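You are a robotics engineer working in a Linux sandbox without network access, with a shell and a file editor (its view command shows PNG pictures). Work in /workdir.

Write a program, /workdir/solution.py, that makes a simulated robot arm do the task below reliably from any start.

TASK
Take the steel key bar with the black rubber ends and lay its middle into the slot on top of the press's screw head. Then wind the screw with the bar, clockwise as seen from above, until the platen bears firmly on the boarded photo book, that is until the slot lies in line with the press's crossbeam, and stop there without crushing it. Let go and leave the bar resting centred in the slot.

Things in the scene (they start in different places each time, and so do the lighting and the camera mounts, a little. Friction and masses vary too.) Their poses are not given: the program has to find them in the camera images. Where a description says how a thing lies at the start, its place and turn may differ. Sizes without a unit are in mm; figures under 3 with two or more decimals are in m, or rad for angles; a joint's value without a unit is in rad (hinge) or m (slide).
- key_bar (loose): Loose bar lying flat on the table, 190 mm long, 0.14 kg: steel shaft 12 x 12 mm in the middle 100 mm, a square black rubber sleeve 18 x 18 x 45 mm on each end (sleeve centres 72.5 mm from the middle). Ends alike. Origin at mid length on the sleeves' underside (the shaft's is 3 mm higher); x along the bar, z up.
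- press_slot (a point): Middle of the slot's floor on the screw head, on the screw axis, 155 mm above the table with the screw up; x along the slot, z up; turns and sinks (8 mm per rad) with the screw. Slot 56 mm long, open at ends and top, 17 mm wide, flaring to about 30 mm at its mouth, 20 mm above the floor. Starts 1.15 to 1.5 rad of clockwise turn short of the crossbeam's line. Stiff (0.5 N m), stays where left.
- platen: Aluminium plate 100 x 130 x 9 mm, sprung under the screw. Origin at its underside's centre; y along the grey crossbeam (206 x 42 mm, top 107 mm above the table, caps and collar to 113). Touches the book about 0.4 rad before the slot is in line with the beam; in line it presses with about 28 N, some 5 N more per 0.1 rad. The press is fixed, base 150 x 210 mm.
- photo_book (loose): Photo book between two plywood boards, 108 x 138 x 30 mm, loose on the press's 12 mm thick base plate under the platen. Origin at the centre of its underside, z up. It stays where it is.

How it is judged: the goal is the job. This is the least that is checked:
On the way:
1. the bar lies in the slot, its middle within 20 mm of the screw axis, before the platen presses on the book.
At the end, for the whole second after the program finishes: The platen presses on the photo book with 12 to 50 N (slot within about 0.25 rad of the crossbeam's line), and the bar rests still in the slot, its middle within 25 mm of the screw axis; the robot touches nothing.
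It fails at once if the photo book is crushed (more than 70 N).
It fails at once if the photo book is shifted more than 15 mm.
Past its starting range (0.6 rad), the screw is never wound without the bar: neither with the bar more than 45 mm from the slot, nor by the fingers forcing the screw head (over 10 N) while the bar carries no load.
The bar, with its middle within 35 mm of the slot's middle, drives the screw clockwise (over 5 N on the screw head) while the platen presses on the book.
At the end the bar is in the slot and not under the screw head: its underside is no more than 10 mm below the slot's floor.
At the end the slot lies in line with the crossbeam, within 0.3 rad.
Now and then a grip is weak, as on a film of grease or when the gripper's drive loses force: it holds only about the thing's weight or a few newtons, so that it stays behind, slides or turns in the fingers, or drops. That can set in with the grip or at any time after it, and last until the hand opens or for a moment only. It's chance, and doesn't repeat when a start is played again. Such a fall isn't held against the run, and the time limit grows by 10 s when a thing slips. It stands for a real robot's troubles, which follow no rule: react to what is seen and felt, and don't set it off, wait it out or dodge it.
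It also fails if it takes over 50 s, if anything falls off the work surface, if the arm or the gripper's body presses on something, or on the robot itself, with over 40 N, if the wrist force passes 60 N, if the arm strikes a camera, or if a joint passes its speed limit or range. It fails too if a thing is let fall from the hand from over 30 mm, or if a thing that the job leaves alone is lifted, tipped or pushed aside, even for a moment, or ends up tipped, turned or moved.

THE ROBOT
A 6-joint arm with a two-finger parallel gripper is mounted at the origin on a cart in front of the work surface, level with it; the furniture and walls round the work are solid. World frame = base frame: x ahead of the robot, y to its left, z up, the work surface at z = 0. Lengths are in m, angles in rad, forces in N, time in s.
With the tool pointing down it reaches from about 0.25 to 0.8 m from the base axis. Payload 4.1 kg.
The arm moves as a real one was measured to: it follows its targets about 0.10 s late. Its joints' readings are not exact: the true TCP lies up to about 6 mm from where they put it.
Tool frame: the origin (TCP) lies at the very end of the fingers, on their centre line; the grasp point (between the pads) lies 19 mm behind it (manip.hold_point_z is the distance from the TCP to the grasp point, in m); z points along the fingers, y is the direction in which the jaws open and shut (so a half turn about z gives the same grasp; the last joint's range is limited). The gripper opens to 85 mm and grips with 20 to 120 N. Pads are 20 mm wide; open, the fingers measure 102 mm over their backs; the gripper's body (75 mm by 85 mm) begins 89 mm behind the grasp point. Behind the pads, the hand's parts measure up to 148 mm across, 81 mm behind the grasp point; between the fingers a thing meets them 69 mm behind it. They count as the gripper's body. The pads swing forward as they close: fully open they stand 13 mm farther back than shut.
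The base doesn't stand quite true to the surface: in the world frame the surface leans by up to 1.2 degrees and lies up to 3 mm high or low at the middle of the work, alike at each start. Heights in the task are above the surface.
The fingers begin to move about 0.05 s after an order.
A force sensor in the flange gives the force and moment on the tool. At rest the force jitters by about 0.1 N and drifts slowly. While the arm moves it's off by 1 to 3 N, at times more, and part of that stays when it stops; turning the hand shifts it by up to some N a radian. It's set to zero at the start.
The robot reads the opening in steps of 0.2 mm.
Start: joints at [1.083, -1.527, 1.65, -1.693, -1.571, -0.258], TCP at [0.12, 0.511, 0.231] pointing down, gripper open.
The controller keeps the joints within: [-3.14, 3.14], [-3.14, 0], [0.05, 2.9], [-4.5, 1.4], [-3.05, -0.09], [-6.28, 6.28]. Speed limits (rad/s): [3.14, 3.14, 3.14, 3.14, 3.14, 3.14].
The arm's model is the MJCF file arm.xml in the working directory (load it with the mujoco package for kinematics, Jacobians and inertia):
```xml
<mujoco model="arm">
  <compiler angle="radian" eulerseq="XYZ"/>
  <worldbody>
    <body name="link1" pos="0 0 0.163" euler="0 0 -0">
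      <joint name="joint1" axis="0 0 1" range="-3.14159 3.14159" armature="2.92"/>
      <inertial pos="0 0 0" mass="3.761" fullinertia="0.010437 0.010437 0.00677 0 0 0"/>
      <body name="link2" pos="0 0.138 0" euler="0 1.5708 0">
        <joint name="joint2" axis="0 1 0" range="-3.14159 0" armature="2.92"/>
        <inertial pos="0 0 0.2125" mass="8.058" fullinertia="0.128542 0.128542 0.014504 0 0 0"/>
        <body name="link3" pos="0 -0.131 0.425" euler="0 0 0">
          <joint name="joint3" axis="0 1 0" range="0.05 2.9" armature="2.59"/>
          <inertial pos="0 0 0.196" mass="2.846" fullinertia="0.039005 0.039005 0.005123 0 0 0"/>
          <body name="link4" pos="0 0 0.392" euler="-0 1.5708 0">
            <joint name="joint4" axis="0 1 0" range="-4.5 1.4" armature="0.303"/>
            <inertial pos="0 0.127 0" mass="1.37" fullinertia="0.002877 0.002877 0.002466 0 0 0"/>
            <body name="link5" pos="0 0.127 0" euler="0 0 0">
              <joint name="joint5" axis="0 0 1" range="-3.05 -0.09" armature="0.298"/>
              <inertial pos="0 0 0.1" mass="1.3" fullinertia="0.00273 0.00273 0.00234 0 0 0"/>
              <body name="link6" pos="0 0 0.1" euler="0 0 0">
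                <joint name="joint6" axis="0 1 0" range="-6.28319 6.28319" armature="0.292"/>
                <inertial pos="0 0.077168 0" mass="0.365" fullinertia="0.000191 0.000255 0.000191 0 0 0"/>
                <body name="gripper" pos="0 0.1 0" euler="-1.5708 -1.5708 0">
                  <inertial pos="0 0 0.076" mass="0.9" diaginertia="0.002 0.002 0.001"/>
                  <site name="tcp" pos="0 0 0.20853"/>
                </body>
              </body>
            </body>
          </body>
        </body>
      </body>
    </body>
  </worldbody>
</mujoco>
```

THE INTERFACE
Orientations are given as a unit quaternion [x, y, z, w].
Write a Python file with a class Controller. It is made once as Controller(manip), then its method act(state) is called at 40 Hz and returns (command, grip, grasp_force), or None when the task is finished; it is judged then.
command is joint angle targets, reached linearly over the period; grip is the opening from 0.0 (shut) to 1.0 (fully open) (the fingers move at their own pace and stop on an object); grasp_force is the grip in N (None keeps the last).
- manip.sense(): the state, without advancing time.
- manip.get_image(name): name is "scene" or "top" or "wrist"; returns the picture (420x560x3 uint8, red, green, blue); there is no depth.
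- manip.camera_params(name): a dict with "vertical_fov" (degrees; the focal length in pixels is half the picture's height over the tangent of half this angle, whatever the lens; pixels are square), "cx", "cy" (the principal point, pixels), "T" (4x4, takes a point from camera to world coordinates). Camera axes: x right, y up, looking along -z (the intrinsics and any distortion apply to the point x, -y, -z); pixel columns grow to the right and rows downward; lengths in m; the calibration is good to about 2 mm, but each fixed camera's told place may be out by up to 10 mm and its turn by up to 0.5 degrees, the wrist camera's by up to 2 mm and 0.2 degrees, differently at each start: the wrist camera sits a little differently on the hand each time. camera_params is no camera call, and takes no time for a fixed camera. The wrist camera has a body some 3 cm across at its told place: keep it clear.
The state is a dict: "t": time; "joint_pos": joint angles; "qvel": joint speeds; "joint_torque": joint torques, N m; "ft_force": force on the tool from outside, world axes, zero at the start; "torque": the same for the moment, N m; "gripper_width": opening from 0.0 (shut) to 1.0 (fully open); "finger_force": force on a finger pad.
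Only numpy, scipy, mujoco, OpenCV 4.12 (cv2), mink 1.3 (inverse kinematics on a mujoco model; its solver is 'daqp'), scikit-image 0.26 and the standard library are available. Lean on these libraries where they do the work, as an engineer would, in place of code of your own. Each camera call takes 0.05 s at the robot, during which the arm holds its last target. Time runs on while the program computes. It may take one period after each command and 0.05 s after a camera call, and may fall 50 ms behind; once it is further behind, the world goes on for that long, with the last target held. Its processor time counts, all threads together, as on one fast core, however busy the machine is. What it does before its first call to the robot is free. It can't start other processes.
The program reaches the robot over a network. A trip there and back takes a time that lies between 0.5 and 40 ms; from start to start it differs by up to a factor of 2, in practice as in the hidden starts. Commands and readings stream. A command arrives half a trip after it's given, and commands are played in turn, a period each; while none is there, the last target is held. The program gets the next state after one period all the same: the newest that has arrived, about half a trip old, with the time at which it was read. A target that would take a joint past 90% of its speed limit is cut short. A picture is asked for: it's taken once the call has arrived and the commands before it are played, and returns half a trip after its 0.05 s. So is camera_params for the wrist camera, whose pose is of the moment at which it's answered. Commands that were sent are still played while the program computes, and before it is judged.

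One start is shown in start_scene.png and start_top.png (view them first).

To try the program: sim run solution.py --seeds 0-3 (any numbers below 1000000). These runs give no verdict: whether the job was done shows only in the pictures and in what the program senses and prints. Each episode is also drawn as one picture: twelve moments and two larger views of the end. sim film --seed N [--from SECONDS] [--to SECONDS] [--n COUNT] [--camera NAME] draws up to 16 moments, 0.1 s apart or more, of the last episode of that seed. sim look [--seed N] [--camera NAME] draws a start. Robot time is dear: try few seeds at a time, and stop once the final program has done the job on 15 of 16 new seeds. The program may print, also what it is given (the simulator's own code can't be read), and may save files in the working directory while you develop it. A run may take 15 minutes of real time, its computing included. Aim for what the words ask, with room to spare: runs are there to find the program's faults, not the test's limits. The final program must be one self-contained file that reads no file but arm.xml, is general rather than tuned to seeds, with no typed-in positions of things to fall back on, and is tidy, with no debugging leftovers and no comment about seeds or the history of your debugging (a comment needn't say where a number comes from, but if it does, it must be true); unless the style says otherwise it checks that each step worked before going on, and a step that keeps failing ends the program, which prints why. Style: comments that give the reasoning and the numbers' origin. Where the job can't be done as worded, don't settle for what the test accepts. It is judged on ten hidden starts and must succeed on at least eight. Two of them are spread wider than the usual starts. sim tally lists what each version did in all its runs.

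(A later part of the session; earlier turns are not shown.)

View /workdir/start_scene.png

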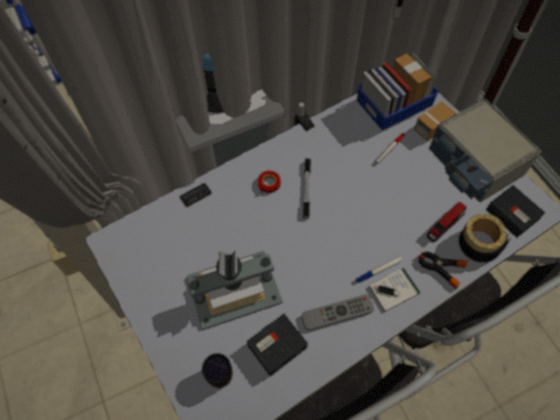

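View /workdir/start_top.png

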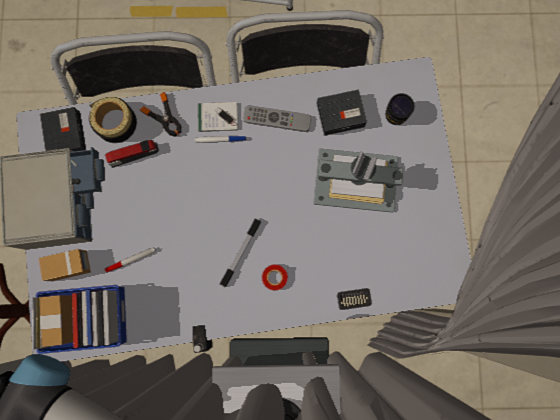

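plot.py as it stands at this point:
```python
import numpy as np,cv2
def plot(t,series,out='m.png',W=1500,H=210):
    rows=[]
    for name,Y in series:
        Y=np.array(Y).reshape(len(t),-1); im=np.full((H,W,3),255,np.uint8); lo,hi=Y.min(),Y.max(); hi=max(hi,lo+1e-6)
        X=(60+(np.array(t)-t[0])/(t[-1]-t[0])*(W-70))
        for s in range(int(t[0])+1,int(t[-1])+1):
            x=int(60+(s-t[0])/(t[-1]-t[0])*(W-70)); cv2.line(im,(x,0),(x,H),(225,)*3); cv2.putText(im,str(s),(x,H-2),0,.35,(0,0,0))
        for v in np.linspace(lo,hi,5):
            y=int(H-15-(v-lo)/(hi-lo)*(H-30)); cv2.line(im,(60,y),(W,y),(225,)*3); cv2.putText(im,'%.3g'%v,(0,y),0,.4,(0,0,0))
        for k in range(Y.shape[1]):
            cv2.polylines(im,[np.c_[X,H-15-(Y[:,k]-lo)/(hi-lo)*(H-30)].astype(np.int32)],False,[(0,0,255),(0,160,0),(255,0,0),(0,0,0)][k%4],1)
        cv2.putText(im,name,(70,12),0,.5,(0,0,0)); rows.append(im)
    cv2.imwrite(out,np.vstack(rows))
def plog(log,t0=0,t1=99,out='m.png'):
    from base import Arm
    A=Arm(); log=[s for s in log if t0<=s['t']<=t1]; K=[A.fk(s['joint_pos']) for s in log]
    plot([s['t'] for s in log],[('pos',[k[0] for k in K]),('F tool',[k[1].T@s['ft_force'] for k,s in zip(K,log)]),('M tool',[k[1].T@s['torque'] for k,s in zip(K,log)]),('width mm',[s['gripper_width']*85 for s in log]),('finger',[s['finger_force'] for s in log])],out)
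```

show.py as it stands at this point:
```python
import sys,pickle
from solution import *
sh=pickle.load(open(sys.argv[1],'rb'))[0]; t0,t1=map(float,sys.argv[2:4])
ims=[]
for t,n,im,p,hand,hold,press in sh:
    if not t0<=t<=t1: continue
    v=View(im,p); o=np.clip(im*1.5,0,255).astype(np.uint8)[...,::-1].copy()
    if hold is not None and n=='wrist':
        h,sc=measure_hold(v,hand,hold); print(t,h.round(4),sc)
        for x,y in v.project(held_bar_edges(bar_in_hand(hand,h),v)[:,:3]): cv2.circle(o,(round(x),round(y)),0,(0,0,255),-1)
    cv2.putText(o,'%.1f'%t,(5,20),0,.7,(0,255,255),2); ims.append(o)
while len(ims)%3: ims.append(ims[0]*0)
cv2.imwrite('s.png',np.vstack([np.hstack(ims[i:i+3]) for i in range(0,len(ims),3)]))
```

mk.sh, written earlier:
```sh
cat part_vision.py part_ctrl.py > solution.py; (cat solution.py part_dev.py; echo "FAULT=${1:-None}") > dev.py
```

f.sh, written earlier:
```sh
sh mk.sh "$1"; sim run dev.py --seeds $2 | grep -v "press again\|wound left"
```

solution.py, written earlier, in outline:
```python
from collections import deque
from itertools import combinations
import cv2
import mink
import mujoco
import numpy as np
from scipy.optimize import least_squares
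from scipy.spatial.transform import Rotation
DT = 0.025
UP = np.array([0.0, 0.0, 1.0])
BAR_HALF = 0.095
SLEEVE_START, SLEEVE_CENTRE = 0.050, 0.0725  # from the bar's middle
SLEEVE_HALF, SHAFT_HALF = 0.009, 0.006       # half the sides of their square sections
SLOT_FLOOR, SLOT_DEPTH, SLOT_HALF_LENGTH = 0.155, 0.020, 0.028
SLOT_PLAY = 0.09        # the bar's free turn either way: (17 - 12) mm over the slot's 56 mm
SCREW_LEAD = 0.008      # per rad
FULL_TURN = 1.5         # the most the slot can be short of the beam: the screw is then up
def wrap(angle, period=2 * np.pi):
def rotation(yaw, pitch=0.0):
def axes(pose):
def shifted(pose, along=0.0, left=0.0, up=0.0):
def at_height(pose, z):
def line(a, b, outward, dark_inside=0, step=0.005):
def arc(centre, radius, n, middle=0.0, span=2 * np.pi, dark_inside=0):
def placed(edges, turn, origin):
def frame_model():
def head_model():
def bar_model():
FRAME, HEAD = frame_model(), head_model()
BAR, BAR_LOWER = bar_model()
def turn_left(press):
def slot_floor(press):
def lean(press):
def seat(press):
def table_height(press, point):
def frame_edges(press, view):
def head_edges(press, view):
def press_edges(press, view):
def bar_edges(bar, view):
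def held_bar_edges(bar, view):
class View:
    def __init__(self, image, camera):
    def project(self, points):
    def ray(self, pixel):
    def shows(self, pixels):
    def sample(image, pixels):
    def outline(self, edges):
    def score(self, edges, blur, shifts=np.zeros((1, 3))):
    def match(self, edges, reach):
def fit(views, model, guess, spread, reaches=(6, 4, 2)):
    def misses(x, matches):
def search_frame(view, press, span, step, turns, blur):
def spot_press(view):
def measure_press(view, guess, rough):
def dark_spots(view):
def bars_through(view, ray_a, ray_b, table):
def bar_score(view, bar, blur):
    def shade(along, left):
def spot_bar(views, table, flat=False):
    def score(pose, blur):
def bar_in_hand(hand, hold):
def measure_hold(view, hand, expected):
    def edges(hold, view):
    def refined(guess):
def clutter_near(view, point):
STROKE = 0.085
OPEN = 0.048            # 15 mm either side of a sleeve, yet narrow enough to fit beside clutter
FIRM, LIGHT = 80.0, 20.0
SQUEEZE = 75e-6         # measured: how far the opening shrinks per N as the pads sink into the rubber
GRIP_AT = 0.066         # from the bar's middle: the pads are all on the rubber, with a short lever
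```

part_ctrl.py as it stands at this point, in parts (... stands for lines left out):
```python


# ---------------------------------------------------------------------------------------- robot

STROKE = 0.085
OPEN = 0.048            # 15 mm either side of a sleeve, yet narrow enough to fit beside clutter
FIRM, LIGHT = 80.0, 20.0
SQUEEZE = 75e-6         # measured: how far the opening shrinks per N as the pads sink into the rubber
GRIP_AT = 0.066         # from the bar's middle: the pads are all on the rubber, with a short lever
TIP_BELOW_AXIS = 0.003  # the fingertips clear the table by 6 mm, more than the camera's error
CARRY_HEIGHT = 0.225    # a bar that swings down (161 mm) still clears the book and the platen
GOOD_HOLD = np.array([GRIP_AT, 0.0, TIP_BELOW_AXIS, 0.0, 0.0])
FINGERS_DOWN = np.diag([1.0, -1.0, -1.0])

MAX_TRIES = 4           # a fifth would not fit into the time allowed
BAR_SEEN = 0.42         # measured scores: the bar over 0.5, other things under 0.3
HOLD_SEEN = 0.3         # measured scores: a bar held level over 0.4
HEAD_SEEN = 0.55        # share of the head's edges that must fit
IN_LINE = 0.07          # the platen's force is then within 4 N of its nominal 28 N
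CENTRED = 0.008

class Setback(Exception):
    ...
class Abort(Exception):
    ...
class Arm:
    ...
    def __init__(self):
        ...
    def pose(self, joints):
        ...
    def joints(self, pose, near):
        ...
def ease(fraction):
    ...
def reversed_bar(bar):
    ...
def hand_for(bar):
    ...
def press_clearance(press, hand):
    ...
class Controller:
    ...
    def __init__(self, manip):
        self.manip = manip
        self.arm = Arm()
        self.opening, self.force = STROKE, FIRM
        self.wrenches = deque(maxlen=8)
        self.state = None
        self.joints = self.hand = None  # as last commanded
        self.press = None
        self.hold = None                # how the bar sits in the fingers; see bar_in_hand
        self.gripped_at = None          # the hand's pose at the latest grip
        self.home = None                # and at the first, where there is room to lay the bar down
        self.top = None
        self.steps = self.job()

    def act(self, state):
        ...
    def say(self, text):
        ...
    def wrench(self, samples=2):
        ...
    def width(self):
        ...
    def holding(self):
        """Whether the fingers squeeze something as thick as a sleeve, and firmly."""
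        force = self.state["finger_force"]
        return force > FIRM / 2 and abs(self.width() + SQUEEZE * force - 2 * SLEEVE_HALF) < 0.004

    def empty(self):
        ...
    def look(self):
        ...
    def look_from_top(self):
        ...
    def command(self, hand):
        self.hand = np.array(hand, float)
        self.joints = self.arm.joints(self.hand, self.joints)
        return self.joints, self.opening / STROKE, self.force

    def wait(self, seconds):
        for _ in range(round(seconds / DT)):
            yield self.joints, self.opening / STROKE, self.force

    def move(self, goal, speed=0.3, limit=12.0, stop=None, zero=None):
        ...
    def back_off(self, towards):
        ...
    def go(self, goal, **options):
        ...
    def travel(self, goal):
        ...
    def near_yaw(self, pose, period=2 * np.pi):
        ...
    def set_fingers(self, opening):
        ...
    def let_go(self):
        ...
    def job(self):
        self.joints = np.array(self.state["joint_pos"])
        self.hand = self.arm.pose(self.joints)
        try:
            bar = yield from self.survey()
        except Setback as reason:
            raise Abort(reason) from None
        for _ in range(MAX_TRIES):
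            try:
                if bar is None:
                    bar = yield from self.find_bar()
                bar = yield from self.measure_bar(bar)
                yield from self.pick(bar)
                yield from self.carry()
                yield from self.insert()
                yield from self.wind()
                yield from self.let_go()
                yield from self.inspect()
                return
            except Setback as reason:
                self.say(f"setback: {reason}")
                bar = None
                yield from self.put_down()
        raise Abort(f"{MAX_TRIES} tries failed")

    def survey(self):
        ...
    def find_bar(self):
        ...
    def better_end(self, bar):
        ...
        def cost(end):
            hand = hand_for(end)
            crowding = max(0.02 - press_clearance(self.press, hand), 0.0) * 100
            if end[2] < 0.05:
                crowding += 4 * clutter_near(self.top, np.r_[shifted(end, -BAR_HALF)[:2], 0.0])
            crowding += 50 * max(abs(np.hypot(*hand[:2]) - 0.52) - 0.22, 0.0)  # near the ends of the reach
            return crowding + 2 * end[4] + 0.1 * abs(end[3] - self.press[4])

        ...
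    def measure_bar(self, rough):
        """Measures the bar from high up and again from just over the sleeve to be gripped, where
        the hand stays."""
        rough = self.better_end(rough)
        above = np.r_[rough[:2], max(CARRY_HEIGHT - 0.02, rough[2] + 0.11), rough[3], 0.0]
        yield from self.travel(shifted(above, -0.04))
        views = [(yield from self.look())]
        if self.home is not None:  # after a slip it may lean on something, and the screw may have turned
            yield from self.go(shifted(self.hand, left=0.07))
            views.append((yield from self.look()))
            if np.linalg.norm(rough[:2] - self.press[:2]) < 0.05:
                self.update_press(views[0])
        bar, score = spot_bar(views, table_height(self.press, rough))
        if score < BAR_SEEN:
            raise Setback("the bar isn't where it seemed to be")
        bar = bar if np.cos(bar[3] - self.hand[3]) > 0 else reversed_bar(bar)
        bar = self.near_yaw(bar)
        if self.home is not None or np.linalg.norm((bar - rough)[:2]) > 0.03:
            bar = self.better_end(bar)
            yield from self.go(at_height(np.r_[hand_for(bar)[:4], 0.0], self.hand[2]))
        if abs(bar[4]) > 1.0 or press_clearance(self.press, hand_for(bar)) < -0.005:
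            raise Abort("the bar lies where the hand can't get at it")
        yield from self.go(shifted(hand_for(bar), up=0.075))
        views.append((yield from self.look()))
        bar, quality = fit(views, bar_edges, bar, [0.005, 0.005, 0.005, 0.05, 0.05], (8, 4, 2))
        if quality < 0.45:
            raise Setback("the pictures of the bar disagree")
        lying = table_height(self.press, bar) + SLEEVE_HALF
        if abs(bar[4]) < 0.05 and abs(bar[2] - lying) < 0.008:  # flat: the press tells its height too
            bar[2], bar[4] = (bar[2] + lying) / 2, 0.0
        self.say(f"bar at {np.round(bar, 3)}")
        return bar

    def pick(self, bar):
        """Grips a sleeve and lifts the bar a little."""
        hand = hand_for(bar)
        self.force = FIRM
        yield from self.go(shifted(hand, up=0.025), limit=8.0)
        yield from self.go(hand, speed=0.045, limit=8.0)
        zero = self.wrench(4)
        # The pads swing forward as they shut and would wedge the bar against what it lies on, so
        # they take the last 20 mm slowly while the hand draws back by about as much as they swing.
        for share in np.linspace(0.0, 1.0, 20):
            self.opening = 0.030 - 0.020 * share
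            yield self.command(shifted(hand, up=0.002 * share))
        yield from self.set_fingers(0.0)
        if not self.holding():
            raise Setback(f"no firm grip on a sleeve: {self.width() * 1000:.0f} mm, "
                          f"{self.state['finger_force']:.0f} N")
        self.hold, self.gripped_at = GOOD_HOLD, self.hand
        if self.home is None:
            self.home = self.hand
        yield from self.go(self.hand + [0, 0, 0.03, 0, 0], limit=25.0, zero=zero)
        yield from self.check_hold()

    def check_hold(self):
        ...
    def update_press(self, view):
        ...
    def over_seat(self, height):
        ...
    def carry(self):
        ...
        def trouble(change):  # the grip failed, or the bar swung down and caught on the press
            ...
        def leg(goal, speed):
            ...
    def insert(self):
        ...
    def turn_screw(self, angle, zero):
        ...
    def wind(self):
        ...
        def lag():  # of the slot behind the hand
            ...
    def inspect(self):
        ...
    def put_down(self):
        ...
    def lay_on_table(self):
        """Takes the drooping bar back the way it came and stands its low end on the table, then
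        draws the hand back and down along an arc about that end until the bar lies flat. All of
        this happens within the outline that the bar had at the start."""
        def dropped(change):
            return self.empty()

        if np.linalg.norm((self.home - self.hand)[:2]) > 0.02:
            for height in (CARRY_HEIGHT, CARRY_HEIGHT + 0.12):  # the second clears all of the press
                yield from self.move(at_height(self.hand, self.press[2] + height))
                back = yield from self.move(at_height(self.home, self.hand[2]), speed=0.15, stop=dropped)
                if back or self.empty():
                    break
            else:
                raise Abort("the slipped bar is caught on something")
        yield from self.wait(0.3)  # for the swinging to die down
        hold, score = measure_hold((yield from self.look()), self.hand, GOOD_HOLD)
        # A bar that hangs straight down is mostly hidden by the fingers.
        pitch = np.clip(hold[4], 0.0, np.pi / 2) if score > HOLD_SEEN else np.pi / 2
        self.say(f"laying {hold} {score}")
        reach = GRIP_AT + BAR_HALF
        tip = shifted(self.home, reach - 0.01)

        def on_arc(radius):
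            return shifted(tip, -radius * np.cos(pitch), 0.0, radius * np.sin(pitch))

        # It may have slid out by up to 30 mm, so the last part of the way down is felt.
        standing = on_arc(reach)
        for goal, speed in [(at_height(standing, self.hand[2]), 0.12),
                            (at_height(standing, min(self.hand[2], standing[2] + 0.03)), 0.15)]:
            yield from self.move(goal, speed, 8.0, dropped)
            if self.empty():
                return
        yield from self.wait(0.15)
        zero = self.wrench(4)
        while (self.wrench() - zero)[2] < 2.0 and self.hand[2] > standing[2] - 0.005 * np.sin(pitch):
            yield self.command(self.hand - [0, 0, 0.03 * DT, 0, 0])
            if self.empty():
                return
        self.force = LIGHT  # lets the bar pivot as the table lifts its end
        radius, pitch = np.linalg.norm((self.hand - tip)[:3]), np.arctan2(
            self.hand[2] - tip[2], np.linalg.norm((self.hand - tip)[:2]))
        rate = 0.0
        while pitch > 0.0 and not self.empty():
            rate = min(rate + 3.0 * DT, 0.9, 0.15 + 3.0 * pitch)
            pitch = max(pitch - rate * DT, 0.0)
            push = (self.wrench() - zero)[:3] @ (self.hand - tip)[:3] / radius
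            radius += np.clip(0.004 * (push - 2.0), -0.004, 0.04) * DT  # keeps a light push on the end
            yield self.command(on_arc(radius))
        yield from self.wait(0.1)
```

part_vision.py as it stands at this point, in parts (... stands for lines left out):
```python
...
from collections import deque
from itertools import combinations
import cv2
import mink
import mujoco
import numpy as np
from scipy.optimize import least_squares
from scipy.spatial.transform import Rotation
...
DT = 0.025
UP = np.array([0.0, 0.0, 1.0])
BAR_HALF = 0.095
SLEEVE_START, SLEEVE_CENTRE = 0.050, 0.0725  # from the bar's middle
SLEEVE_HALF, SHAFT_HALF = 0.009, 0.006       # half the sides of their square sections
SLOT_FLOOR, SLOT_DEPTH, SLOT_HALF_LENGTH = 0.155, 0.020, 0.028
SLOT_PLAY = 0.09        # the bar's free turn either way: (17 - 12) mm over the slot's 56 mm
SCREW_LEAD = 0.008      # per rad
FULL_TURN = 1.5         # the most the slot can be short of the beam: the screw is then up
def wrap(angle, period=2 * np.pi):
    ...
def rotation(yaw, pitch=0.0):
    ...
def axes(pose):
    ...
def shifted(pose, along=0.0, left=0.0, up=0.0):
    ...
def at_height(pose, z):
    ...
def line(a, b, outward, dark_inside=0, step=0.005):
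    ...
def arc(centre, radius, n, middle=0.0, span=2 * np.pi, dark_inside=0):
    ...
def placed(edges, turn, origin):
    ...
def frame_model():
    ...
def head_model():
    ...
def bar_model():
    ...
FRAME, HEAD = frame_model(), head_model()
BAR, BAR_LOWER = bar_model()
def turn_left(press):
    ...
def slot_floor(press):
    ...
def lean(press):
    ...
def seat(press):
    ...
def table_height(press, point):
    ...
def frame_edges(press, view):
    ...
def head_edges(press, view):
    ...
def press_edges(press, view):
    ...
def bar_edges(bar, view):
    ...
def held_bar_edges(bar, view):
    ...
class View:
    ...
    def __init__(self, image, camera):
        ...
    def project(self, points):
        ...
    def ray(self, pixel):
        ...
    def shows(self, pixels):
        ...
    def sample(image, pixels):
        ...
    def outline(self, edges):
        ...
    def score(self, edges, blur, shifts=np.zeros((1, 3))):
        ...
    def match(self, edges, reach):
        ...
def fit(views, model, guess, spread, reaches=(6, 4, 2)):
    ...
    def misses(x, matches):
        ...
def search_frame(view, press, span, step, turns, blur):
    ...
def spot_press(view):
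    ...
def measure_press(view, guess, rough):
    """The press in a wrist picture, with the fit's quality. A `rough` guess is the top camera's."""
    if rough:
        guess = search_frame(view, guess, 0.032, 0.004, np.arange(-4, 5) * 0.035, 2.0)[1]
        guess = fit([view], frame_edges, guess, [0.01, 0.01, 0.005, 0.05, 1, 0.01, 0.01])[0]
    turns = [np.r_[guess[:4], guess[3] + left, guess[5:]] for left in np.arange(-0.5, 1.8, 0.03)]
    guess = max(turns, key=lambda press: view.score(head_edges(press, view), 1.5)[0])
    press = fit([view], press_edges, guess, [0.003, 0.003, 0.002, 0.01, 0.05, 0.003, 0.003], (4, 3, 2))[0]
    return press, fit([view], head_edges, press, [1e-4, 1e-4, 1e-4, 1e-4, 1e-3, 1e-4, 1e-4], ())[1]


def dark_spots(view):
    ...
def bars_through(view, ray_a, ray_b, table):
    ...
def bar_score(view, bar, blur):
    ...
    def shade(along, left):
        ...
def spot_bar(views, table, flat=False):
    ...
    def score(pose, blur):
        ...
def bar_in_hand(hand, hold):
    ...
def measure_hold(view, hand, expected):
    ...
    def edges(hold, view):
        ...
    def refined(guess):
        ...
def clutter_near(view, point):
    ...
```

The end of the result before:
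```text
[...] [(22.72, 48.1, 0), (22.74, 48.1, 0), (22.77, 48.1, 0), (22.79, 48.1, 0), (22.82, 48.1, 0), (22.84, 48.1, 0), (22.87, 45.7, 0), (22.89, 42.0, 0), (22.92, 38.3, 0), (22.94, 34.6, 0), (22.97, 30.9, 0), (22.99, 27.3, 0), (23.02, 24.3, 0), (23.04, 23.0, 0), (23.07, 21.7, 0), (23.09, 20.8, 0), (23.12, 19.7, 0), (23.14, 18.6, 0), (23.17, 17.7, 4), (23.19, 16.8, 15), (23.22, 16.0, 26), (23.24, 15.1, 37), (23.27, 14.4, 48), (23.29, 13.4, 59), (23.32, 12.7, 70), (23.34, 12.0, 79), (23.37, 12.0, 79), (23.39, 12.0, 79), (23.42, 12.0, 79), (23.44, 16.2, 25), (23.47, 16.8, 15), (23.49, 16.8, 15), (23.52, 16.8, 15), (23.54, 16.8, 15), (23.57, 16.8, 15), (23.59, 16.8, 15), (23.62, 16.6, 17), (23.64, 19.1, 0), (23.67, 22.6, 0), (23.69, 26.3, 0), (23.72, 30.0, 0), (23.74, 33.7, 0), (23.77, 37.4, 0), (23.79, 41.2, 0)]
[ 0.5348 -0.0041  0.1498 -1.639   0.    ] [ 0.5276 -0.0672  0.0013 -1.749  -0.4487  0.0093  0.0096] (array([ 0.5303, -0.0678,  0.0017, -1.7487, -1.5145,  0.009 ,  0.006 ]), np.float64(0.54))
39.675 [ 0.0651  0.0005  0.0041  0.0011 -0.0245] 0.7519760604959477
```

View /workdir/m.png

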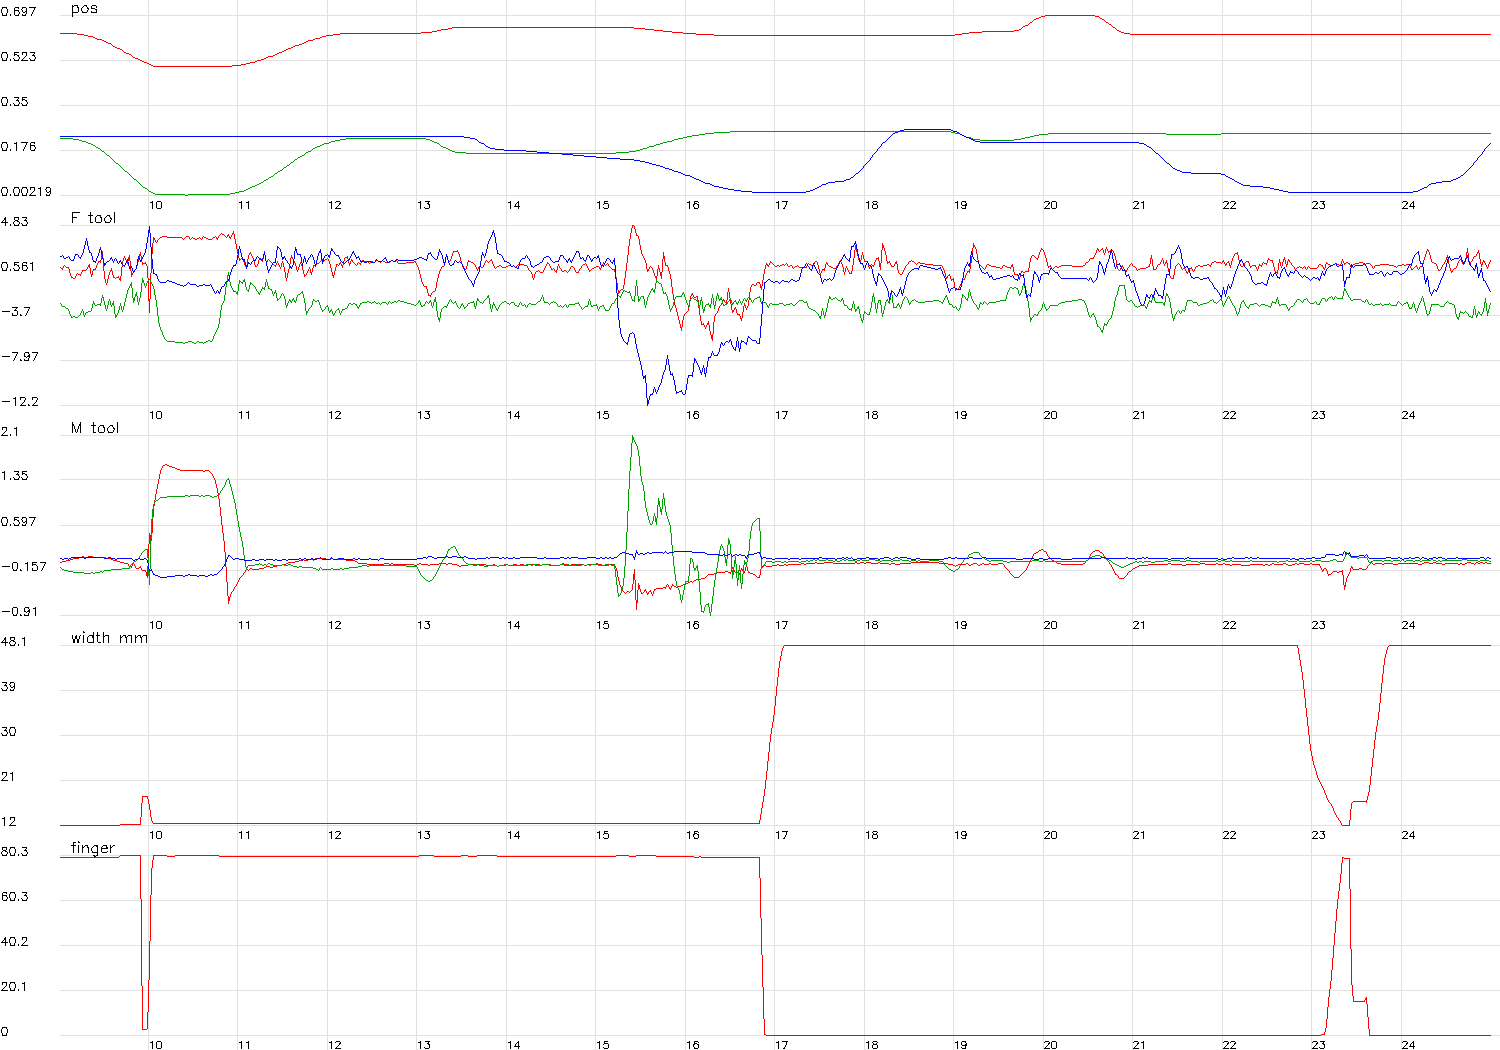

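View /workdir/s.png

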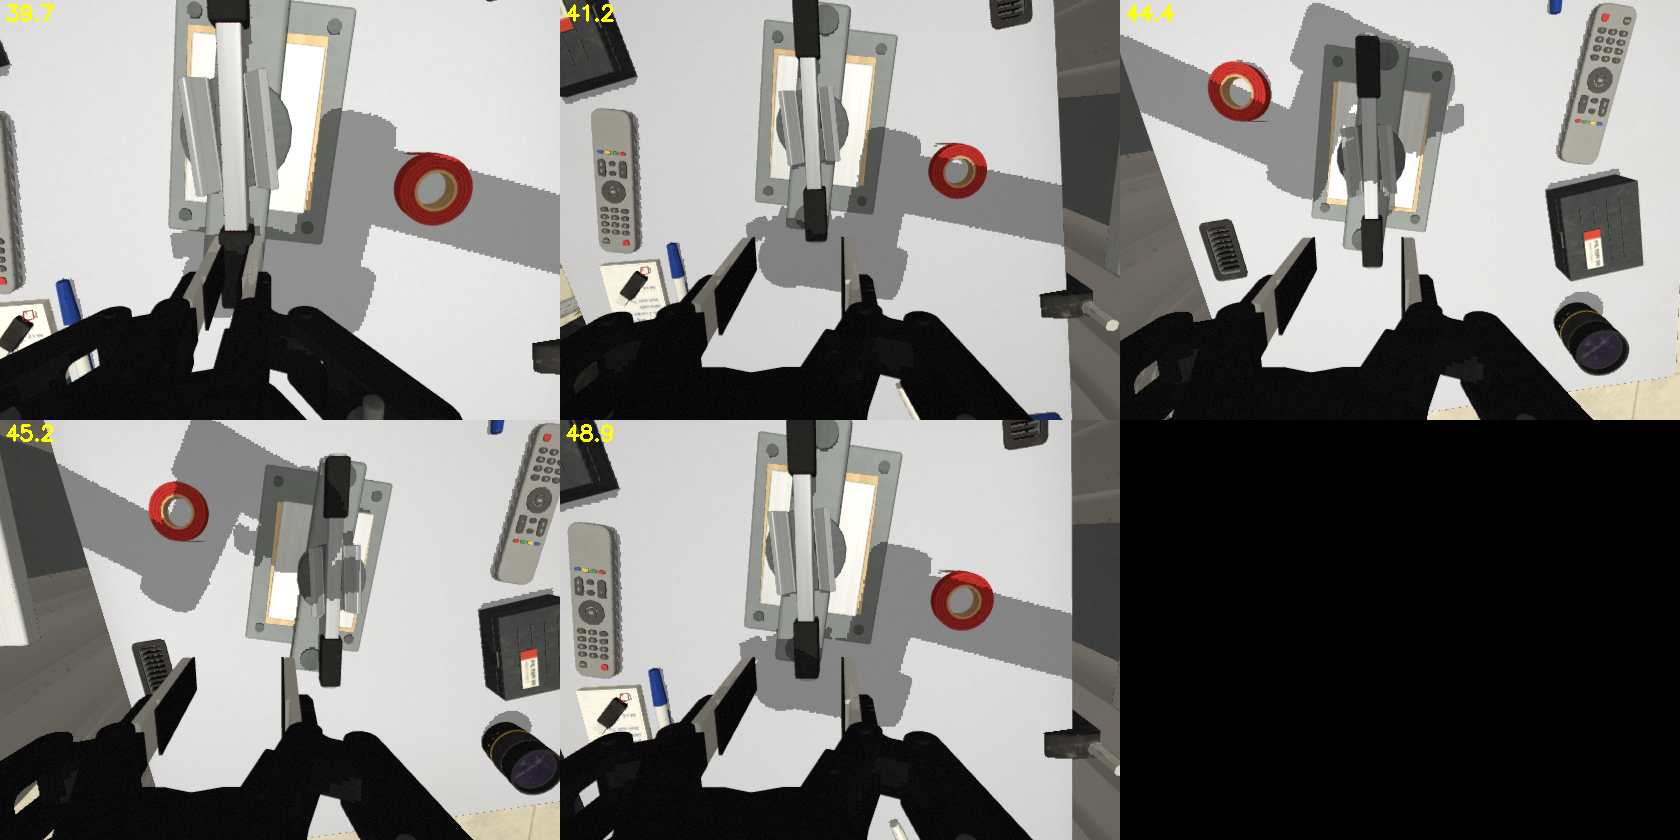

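```bash
cd /workdir; python - <<'E'
s=open('part_ctrl.py').read()
def rep(a,b):
    global s
    assert s.count(a)==1,(s.count(a),a); s=s.replace(a,b)
def between(a,b,new):
    global s
    i=s.index(a); j=s.index(b,i) if b else len(s); s=s[:i]+new+s[j:]
rep("FIRM, LIGHT = 80.0, 20.0","GRIP_FORCE = 80.0")
rep("self.opening, self.force = STROKE, FIRM","self.opening = STROKE")
s=s.replace("self.opening / STROKE, self.force","self.opening / STROKE, GRIP_FORCE")
rep("force > FIRM / 2","force > GRIP_FORCE / 2")
rep("        self.force = FIRM\n","")
rep("        self.force = LIGHT  # lets the bar pivot as the table lifts its end\n","")
between("        # The pads swing forward as they shut","        self.hold, self.gripped_at",'''        for _ in range(3):
            # The pads swing forward as they shut and would wedge the bar against what it lies on, so
            # they take the last 20 mm slowly while the hand draws back by about as much as they swing.
            for share in np.linspace(0.0, 1.0, 20):
                self.opening = 0.030 - 0.020 * share
                yield self.command(shifted(hand, up=0.002 * share))
            yield from self.set_fingers(0.0)
            if self.holding() or self.empty():
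                break
            self.say(f"gripping again: only {self.state['finger_force']:.0f} N")
            yield from self.let_go()
            yield from self.go(hand)
        if not self.holding():
            raise Setback("no firm grip on a sleeve")
''')
rep('''            return crowding + 2 * end[4] + 0.1 * abs(end[3] - self.press[4])''','''            turning = abs(end[3] - self.hand[3]) + abs(end[3] - self.press[4])
            return crowding + 0.06 * turning + 2 * max(end[4] - 0.15, 0.0)  # a leaning bar: its low end''')
rep('''        rough = self.better_end(rough)
        above''','''        moved = self.home is not None  # after a slip it may lean on something
        rough = self.near_yaw(rough, np.pi) if moved else self.better_end(rough)
        above''')
rep("        if self.home is not None:  # after a slip it may lean on something, and the screw may have turned\n","        if moved:\n")
rep("        if self.home is not None or np.linalg","        if moved or np.linalg")
rep('''                self.update_press(views[0])''','''                self.update_press(views[0])  # the screw may have been turned''')
rep('''                yield from self.put_down()
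''','''                yield from self.put_down()
                if self.state["t"] > LAST_TRY:
                    raise Abort("there is no time for another try") from None
''')
rep("MAX_TRIES = 4           # a fifth would not fit into the time allowed","MAX_TRIES = 5\nLAST_TRY = 48.0         # a try takes 12 s at the least, and 60 s are allowed after a slip")
open('part_ctrl.py','w').write(s)
s=open('part_vision.py').read()
rep('''        guess = fit([view], frame_edges, guess, [0.01, 0.01, 0.005, 0.05, 1, 0.01, 0.01])[0]
''','''    # The frame comes first: it fixes the screw's axis, about which the slot's turn is then sought.
    spread = [0.01, 0.01, 0.005, 0.05, 1, 0.01, 0.01] if rough else [0.005, 0.005, 0.002, 0.01, 1, 0.003, 0.003]
    guess = fit([view], frame_edges, guess, spread, (8, 4, 2))[0]
''')
open('part_vision.py','w').write(s)
E
sh mk.sh; cat > t7.py <<'E'
from solution import *
import pickle,glob
np.set_printoptions(precision=3,suppress=True,linewidth=160)
rng=np.random.default_rng(0); Q=[]
for f in sorted(glob.glob('data/r_*')):
    sh,L=pickle.load(open(f,'rb')); out=[]
    for t,n,im,p,hand,hold,press in sh:
        if press is None or n!='wrist' or np.linalg.norm(shifted(hand,.055)[:2]-press[:2])>.03: continue
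        v=View(im,p); r,q=measure_press(v,press,False)
        d=[measure_press(v,press+np.r_[rng.uniform(-.004,.004,2),0,0,0,0,0],False) for _ in range(2)]
        out.append('%.2f/%.2f/%.3f'%(q,min(x[1] for x in d),max(abs(x[0][4]-r[4]) for x in d)))
    print(f[5:],*out)
E
OMP_NUM_THREADS=1 python t7.py
```

```text
r_1367.pkl
r_1368.pkl
r_1478.pkl
r_1479.pkl
r_1539.pkl 0.72/0.72/0.000 0.73/0.73/0.000 0.98/0.98/0.000 0.98/0.98/0.000 0.94/0.94/0.000
r_1618.pkl 0.72/0.72/0.000 0.77/0.77/0.001 0.92/0.92/0.000 0.95/0.94/0.000 0.95/0.95/0.000
r_1619.pkl 0.76/0.76/0.000 0.74/0.74/0.000 0.96/0.96/0.000 0.93/0.93/0.000 0.95/0.95/0.000
r_1620.pkl 0.72/0.72/0.000 0.72/0.72/0.000 0.91/0.89/0.001 0.90/0.90/0.000 0.97/0.97/0.000
r_1622.pkl 0.74/0.74/0.000 0.77/0.77/0.000 0.91/0.91/0.000 0.92/0.91/0.000 0.97/0.96/0.001
r_1650.pkl 0.72/0.72/0.000 0.78/0.78/0.000 0.90/0.88/0.000 0.91/0.90/0.000 0.96/0.96/0.000
r_1653.pkl 0.72/0.73/0.000 0.74/0.74/0.000 0.91/0.91/0.000 0.87/0.87/0.000 0.95/0.95/0.000
r_1656.pkl 0.75/0.75/0.000 0.78/0.78/0.000 0.91/0.91/0.000 0.93/0.93/0.000 0.98/0.98/0.000
r_1659.pkl 0.69/0.69/0.000 0.69/0.69/0.000 0.92/0.92/0.000 0.83/0.83/0.000 0.99/0.99/0.000
r_1857.pkl
r_1882.pkl
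r_1921.pkl 0.72/0.72/0.000 0.74/0.75/0.000 0.89/0.89/0.000 0.94/0.93/0.000 0.96/0.46/0.101
r_1944.pkl 0.72/0.72/0.000 0.77/0.77/0.000 0.95/0.95/0.000 0.93/0.93/0.000 0.92/0.92/0.000 0.74/0.74/0.000 0.73/0.73/0.000 0.98/0.98/0.000 0.95/0.95/0.000 0.99/0.99/0.001
r_2044.pkl 0.73/0.73/0.000 0.77/0.77/0.000 0.90/0.89/0.000 0.94/0.95/0.000 0.99/0.99/0.000
r_2070.pkl 0.74/0.74/0.000 0.79/0.79/0.000 0.93/0.92/0.000 0.97/0.97/0.000 0.91/0.90/0.000 0.96/0.96/0.000
r_2097.pkl 0.73/0.73/0.002 0.77/0.77/0.000 0.89/0.89/0.000 0.96/0.96/0.000 0.95/0.95/0.000
```

```bash
cd /workdir; python - <<'E'
s=open('part_vision.py').read()
i=s.index("    if rough:\n"); j=s.index("    turns = [np.r_[guess[:4]")
s=s[:i]+'''    # The frame comes first: it fixes the screw's axis, about which the slot's turn is then sought.
    if rough:
        guess = search_frame(view, guess, 0.032, 0.004, np.arange(-4, 5) * 0.035, 2.0)[1]
        guess = fit([view], frame_edges, guess, [0.01, 0.01, 0.005, 0.05, 1, 0.01, 0.01], (8, 4, 2))[0]
    else:
        guess = search_frame(view, guess, 0.0075, 0.0015, [0.0], 1.5)[1]
        guess = fit([view], frame_edges, guess, [0.003, 0.003, 0.002, 0.01, 1, 0.003, 0.003], (4, 2))[0]
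'''+s[j:]
open('part_vision.py','w').write(s)
E
sh mk.sh; OMP_NUM_THREADS=1 python t7.py | tr ' ' '\n' | grep / | sort -t/ -k2 | head -4
sh f.sh "('carry',2.1,30,0.6,False)" 12-14; sh f.sh "('carry',0.4,17.7,0.55,True)" 15;  sh f.sh "('insert',0.2,17.7,99,True)" 16
```

```text
0.69/0.69/0.000
0.69/0.69/0.000
0.72/0.72/0.000
0.72/0.72/0.000
seed 12: ran (32.62 s, 1.83 s of it while the program computed)
  peaks (forces smoothed over 0.04 s; joint_speed as a share of its limit): {'wrist_N': 11.52, 'joint_speed': 0.54}
  printed:
      3.1 s  press at [ 0.623 -0.072  0.004], 1.46 rad to wind
      6.7 s  bar at [0.592 0.318 0.018 1.802 0.   ]
      8.9 s  hold [ 0.0667  0.0002  0.0035 -0.0021 -0.0156] 0.73
     10.1 s  hold [ 0.0666  0.0001  0.0032 -0.0008 -0.0196] 0.80
     11.4 s  hold [0.082  0.0021 0.003  0.0007 1.6085] 0.51
     11.4 s  setback: the bar moved in the fingers (pitch 1.61 rad)
    fault over 11.575
     12.4 s  laying [ 0.05605911  0.00113298  0.00303032 -0.00013715  1.59856917] 0.11488026245089651
     17.7 s  bar at [ 0.588  0.062  0.014 -0.189  0.   ]
     20.0 s  hold [ 0.0658  0.0002  0.0032  0.0002 -0.0099] 0.76
     21.1 s  hold [ 0.0658  0.0001  0.0032  0.0005 -0.0065] 0.76
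     22.2 s  hold [ 0.0658 -0.      0.0031  0.0008 -0.0111] 0.60
     22.9 s  hold [ 0.0658 -0.      0.0032  0.0003 -0.0078] 0.69
     24.8 s  floor True 0.0005
     31.2 s  slot +0.001 rad from the beam; bar -0.2 mm along, +1.0 mm across and -0.8 mm above its seat 0.82 0.89
     31.2 s  done
    data/r_2205.pkl
seed 13: ran (33.21 s, 1.74 s of it while the program computed)
  peaks (forces smoothed over 0.04 s; joint_speed as a share of its limit): {'wrist_N': 10.42, 'joint_speed': 0.7}
  printed:
      3.3 s  press at [ 0.566 -0.179  0.002], 1.48 rad to wind
      5.8 s  bar at [ 0.604  0.133  0.015 -1.064  0.   ]
      8.1 s  hold [ 0.065  -0.0009  0.0034 -0.0001 -0.0205] 0.65
      9.3 s  hold [ 0.065  -0.0011  0.0031  0.0023 -0.0266] 0.70
     10.6 s  hold [0.078  0.     0.003  0.0005 0.273 ] 0.27
     10.6 s  setback: the bar moved in the fingers (pitch 0.27 rad)
    fault over 10.775
     11.6 s  laying [0.05398965 0.00077833 0.00306863 0.00007967 1.72079532] 0.15155730470144438
     16.8 s  bar at [ 0.64   0.158  0.015 -1.105  0.   ]
     19.1 s  hold [ 0.0648 -0.0008  0.0033 -0.0002 -0.0262] 0.64
     20.2 s  hold [ 0.0648 -0.001   0.0031  0.0022 -0.0276] 0.69
     22.5 s  hold [ 0.0647 -0.0007  0.0036  0.     -0.0237] 0.63
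     23.3 s  hold [ 0.0646 -0.0013  0.0034  0.0004 -0.0277] 0.64
     25.3 s  floor True 0.0001
     31.8 s  slot -0.001 rad from the beam; bar +0.4 mm along, +0.7 mm across and -0.2 mm above its seat 0.88 0.91
     31.8 s  done
    data/r_2203.pkl
seed 14: ran (32.59 s, 1.82 s of it while the program computed)
  peaks (forces smoothed over 0.04 s; joint_speed as a share of its limit): {'wrist_N': 8.33, 'joint_speed': 0.68}
  printed:
      3.3 s  press at [ 0.515 -0.175  0.002], 1.28 rad to wind
      5.9 s  bar at [ 0.491  0.229  0.016 -0.432  0.   ]
      8.2 s  hold [ 0.0654 -0.0006  0.0034  0.0003 -0.0066] 0.81
      9.3 s  hold [ 0.0654 -0.0005  0.0031  0.0013 -0.0116] 0.70
     10.7 s  hold [ 0.1021 -0.0029  0.0029  0.0041  1.1138] 0.15
     10.7 s  setback: the bar moved in the fingers (pitch 1.11 rad)
    fault over 10.8417
     11.7 s  laying [ 0.04926811  0.00128633  0.00313783 -0.00001631  1.78424603] 0.16329526361366842
     16.9 s  bar at [ 0.523  0.085  0.014 -1.181  0.   ]
     19.2 s  hold [ 0.0651 -0.0007  0.003  -0.0004  0.0481] 0.78
     20.4 s  hold [ 0.065  -0.0008  0.0028  0.0022  0.0429] 0.77
     22.3 s  hold [ 0.065  -0.0007  0.0029  0.0003  0.0463] 0.67
     22.9 s  hold [ 0.065  -0.0003  0.003  -0.      0.0505] 0.59
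     25.1 s  floor True -0.0009
     31.1 s  slot +0.001 rad from the beam; bar -0.5 mm along, +0.9 mm across and +0.1 mm above its seat 0.93 0.93
     31.1 s  done
    data/r_2204.pkl
seed 12 drawn, picture: /workdir/pics/film_28_12.png
seed 13 drawn, picture: /workdir/pics/film_28_13.png
seed 14 drawn, picture: /workdir/pics/film_28_14.png
3 run
seed 15: ran (35.94 s, 1.6 s of it while the program computed)
  peaks (forces smoothed over 0.04 s; joint_speed as a share of its limit): {'wrist_N': 19.92, 'joint_speed': 0.56}
  printed:
      3.3 s  press at [ 0.621 -0.152  0.002], 1.31 rad to wind
      5.6 s  bar at [0.527 0.162 0.016 0.397 0.   ]
      8.0 s  hold [ 0.0669  0.0016  0.0036 -0.0022  0.0095] 0.74
    fault over 8.9417
      9.1 s  hold [ 0.0771 -0.0017  0.003  -0.0002  1.7789] 0.13
      9.1 s  setback: the bar moved in the fingers (pitch 1.78 rad)
      9.7 s  laying [ 0.07658076 -0.00216826  0.00303269 -0.00018977  1.77403335] 0.12231971735049894
     20.2 s  bar at [0.365 0.094 0.017 0.413 0.   ]
     22.5 s  hold [ 0.067   0.0016  0.0032 -0.001   0.0342] 0.76
     23.7 s  hold [ 0.067   0.0015  0.0031 -0.0006  0.0332] 0.84
     25.6 s  hold [0.0669 0.0012 0.0028 0.0013 0.0282] 0.74
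     26.3 s  hold [0.0669 0.0012 0.0029 0.0009 0.0306] 0.74
     28.4 s  floor True -0.0007
     34.5 s  slot +0.009 rad from the beam; bar -1.0 mm along, +0.8 mm across and -0.5 mm above its seat 0.85 0.87
     34.5 s  done
    data/r_2262.pkl
seed 15 drawn, picture: /workdir/pics/film_29_15.png
1 run
seed 16: ran (21.64 s, 1.2 s of it while the program computed)
  peaks (forces smoothed over 0.04 s; joint_speed as a share of its limit): {'wrist_N': 9.85, 'joint_speed': 0.65}
  printed:
      3.3 s  press at [ 0.556 -0.181  0.002], 1.45 rad to wind
      5.8 s  bar at [ 0.552  0.131  0.015 -0.67   0.   ]
      8.1 s  hold [ 0.0658  0.0006  0.0034 -0.0007  0.0071] 0.60
      9.2 s  hold [ 0.0656  0.0004  0.0031  0.0006 -0.0069] 0.81
     11.2 s  hold [ 0.0656 -0.      0.003   0.0017 -0.001 ] 0.65
     11.9 s  hold [ 0.0656  0.0001  0.0031  0.001  -0.0003] 0.69
     13.9 s  floor True 0.0007
    fault over 19.1167
     20.2 s  slot +0.003 rad from the beam; bar +0.6 mm along, -0.1 mm across and -0.2 mm above its seat 0.85 0.88
     20.2 s  done
    data/r_2287.pkl
seed 16 drawn, picture: /workdir/pics/film_30_16.png
1 run
```

```bash
cd /workdir; python -c "
from plot import *
import pickle
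plog(pickle.load(open('data/r_2262.pkl','rb'))[1],8,17)"; sim film --seed 15 --from 9 --to 16.5 --n 16 | tail -1; python show.py data/r_2262.pkl 9 10; cp $(ls -t pics/part_*15.png | head -1) p.png
```

View /workdir/m.png

View /workdir/s.png

View /workdir/p.png

```text
picture: /workdir/pics/part_2_15.png
9.0917 [ 0.0571  0.0056  0.0036 -0.0022  1.3049] 0.17476975237808248
9.7083 [ 7.4600e-02 -1.7000e-03  3.1000e-03 -2.0000e-04  1.7493e+00] 0.11532991919653053
```

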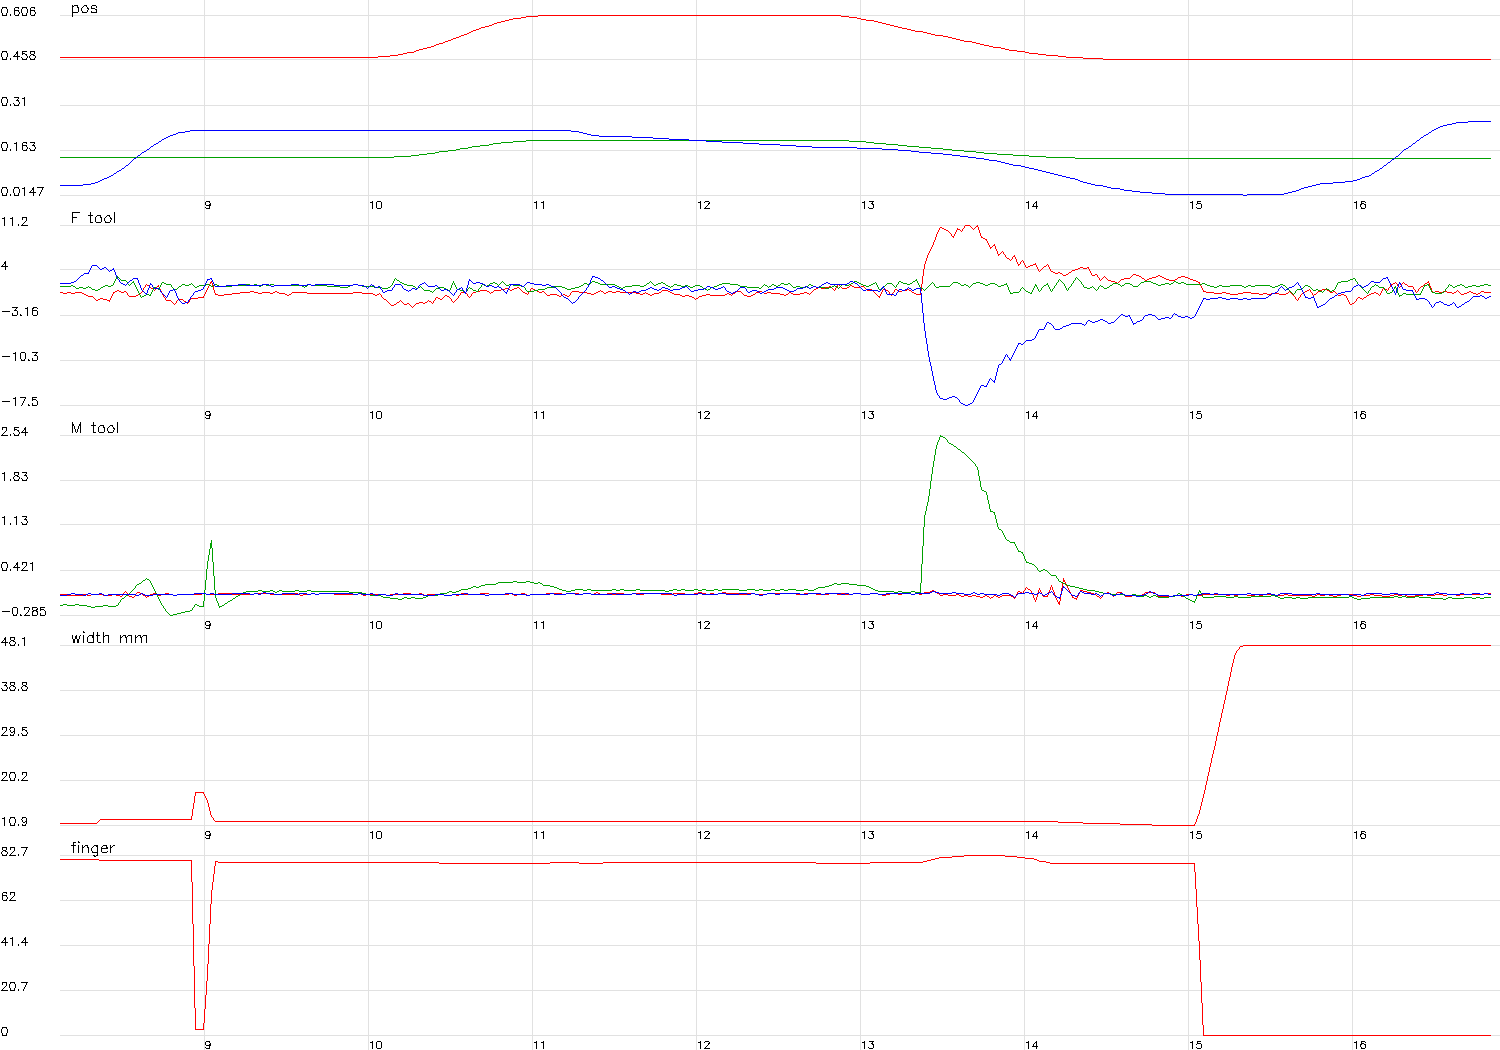

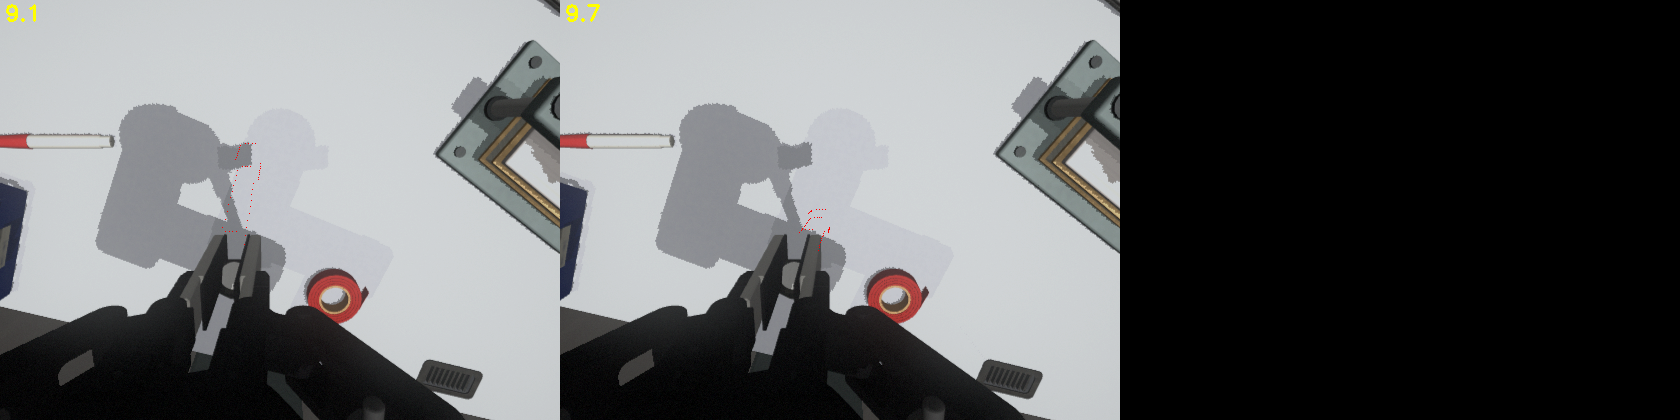

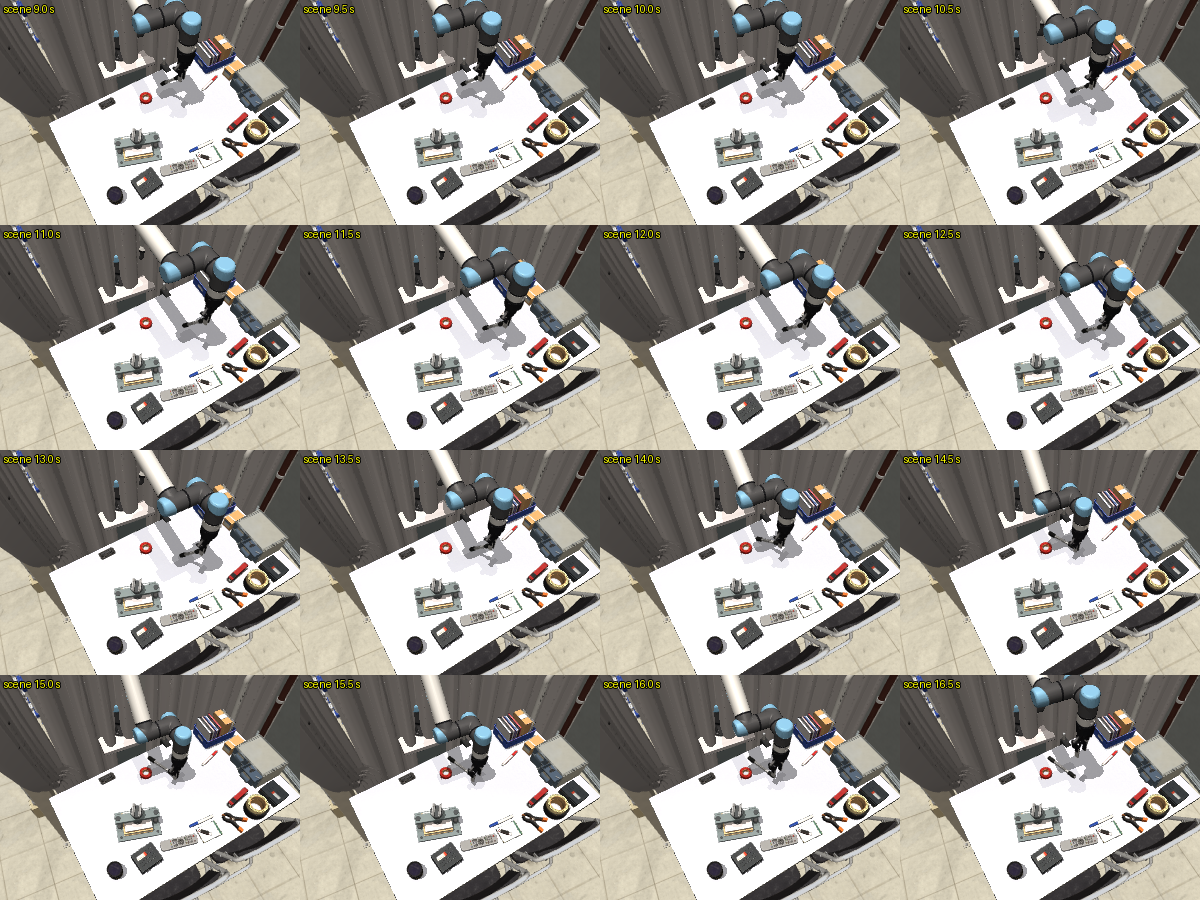

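```bash
cd /workdir; python - <<'E'
from solution import *
import pickle
np.set_printoptions(precision=3,suppress=True,linewidth=160)
for f,ts in (('2262',[7.1,8.0,9.7]),('2044',[13.2,14.1,15.9]),('2070',[6.8,7.7,8.8,12.8]),('2287',[7.2,8.1,9.2]),('2204',[7.3,8.2,9.3,11.7])):
    sh,L=pickle.load(open(f'data/r_{f}.pkl','rb'))
    for t in ts:
        S=[s for s in L if s['t']<t+.01][-6:]; l=axes(S[-1]['hand'])[:,1]
        print(f,t,np.array([s['torque']@l for s in S]),round(S[-1]['finger_force']))
E
```

```text
2262 7.1 [-0.003  0.021  0.012 -0.061 -0.003 -0.064] 25
2262 8.0 [0.11  0.137 0.152 0.136 0.139 0.139] 81
2262 9.7 [-0.085 -0.088 -0.093 -0.077 -0.078 -0.089] 79
2044 13.2 [0.011 0.008 0.002 0.01  0.01  0.004] 0
2044 14.1 [0.072 0.094 0.111 0.098 0.116 0.114] 79
2044 15.9 [ 0.03  -0.008 -0.014  0.009 -0.004 -0.017] 80
2070 6.8 [0.013 0.02  0.03  0.014 0.011 0.003] 26
2070 7.7 [0.1   0.114 0.102 0.106 0.106 0.108] 79
2070 8.8 [0.11  0.105 0.119 0.109 0.114 0.118] 79
2070 12.8 [0.086 0.083 0.087 0.085 0.084 0.087] 80
2287 7.2 [0.185 0.183 0.186 0.125 0.135 0.107] 25
2287 8.1 [0.275 0.289 0.294 0.286 0.292 0.295] 80
2287 9.2 [0.279 0.276 0.285 0.285 0.281 0.284] 80
2204 7.3 [-0.007  0.    -0.014 -0.001  0.035 -0.019] 4
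2204 8.2 [0.08  0.09  0.092 0.091 0.106 0.11 ] 80
2204 9.3 [0.108 0.098 0.105 0.114 0.106 0.105] 80
2204 11.7 [-0.008 -0.013 -0.003 -0.005  0.007 -0.005] 0
```

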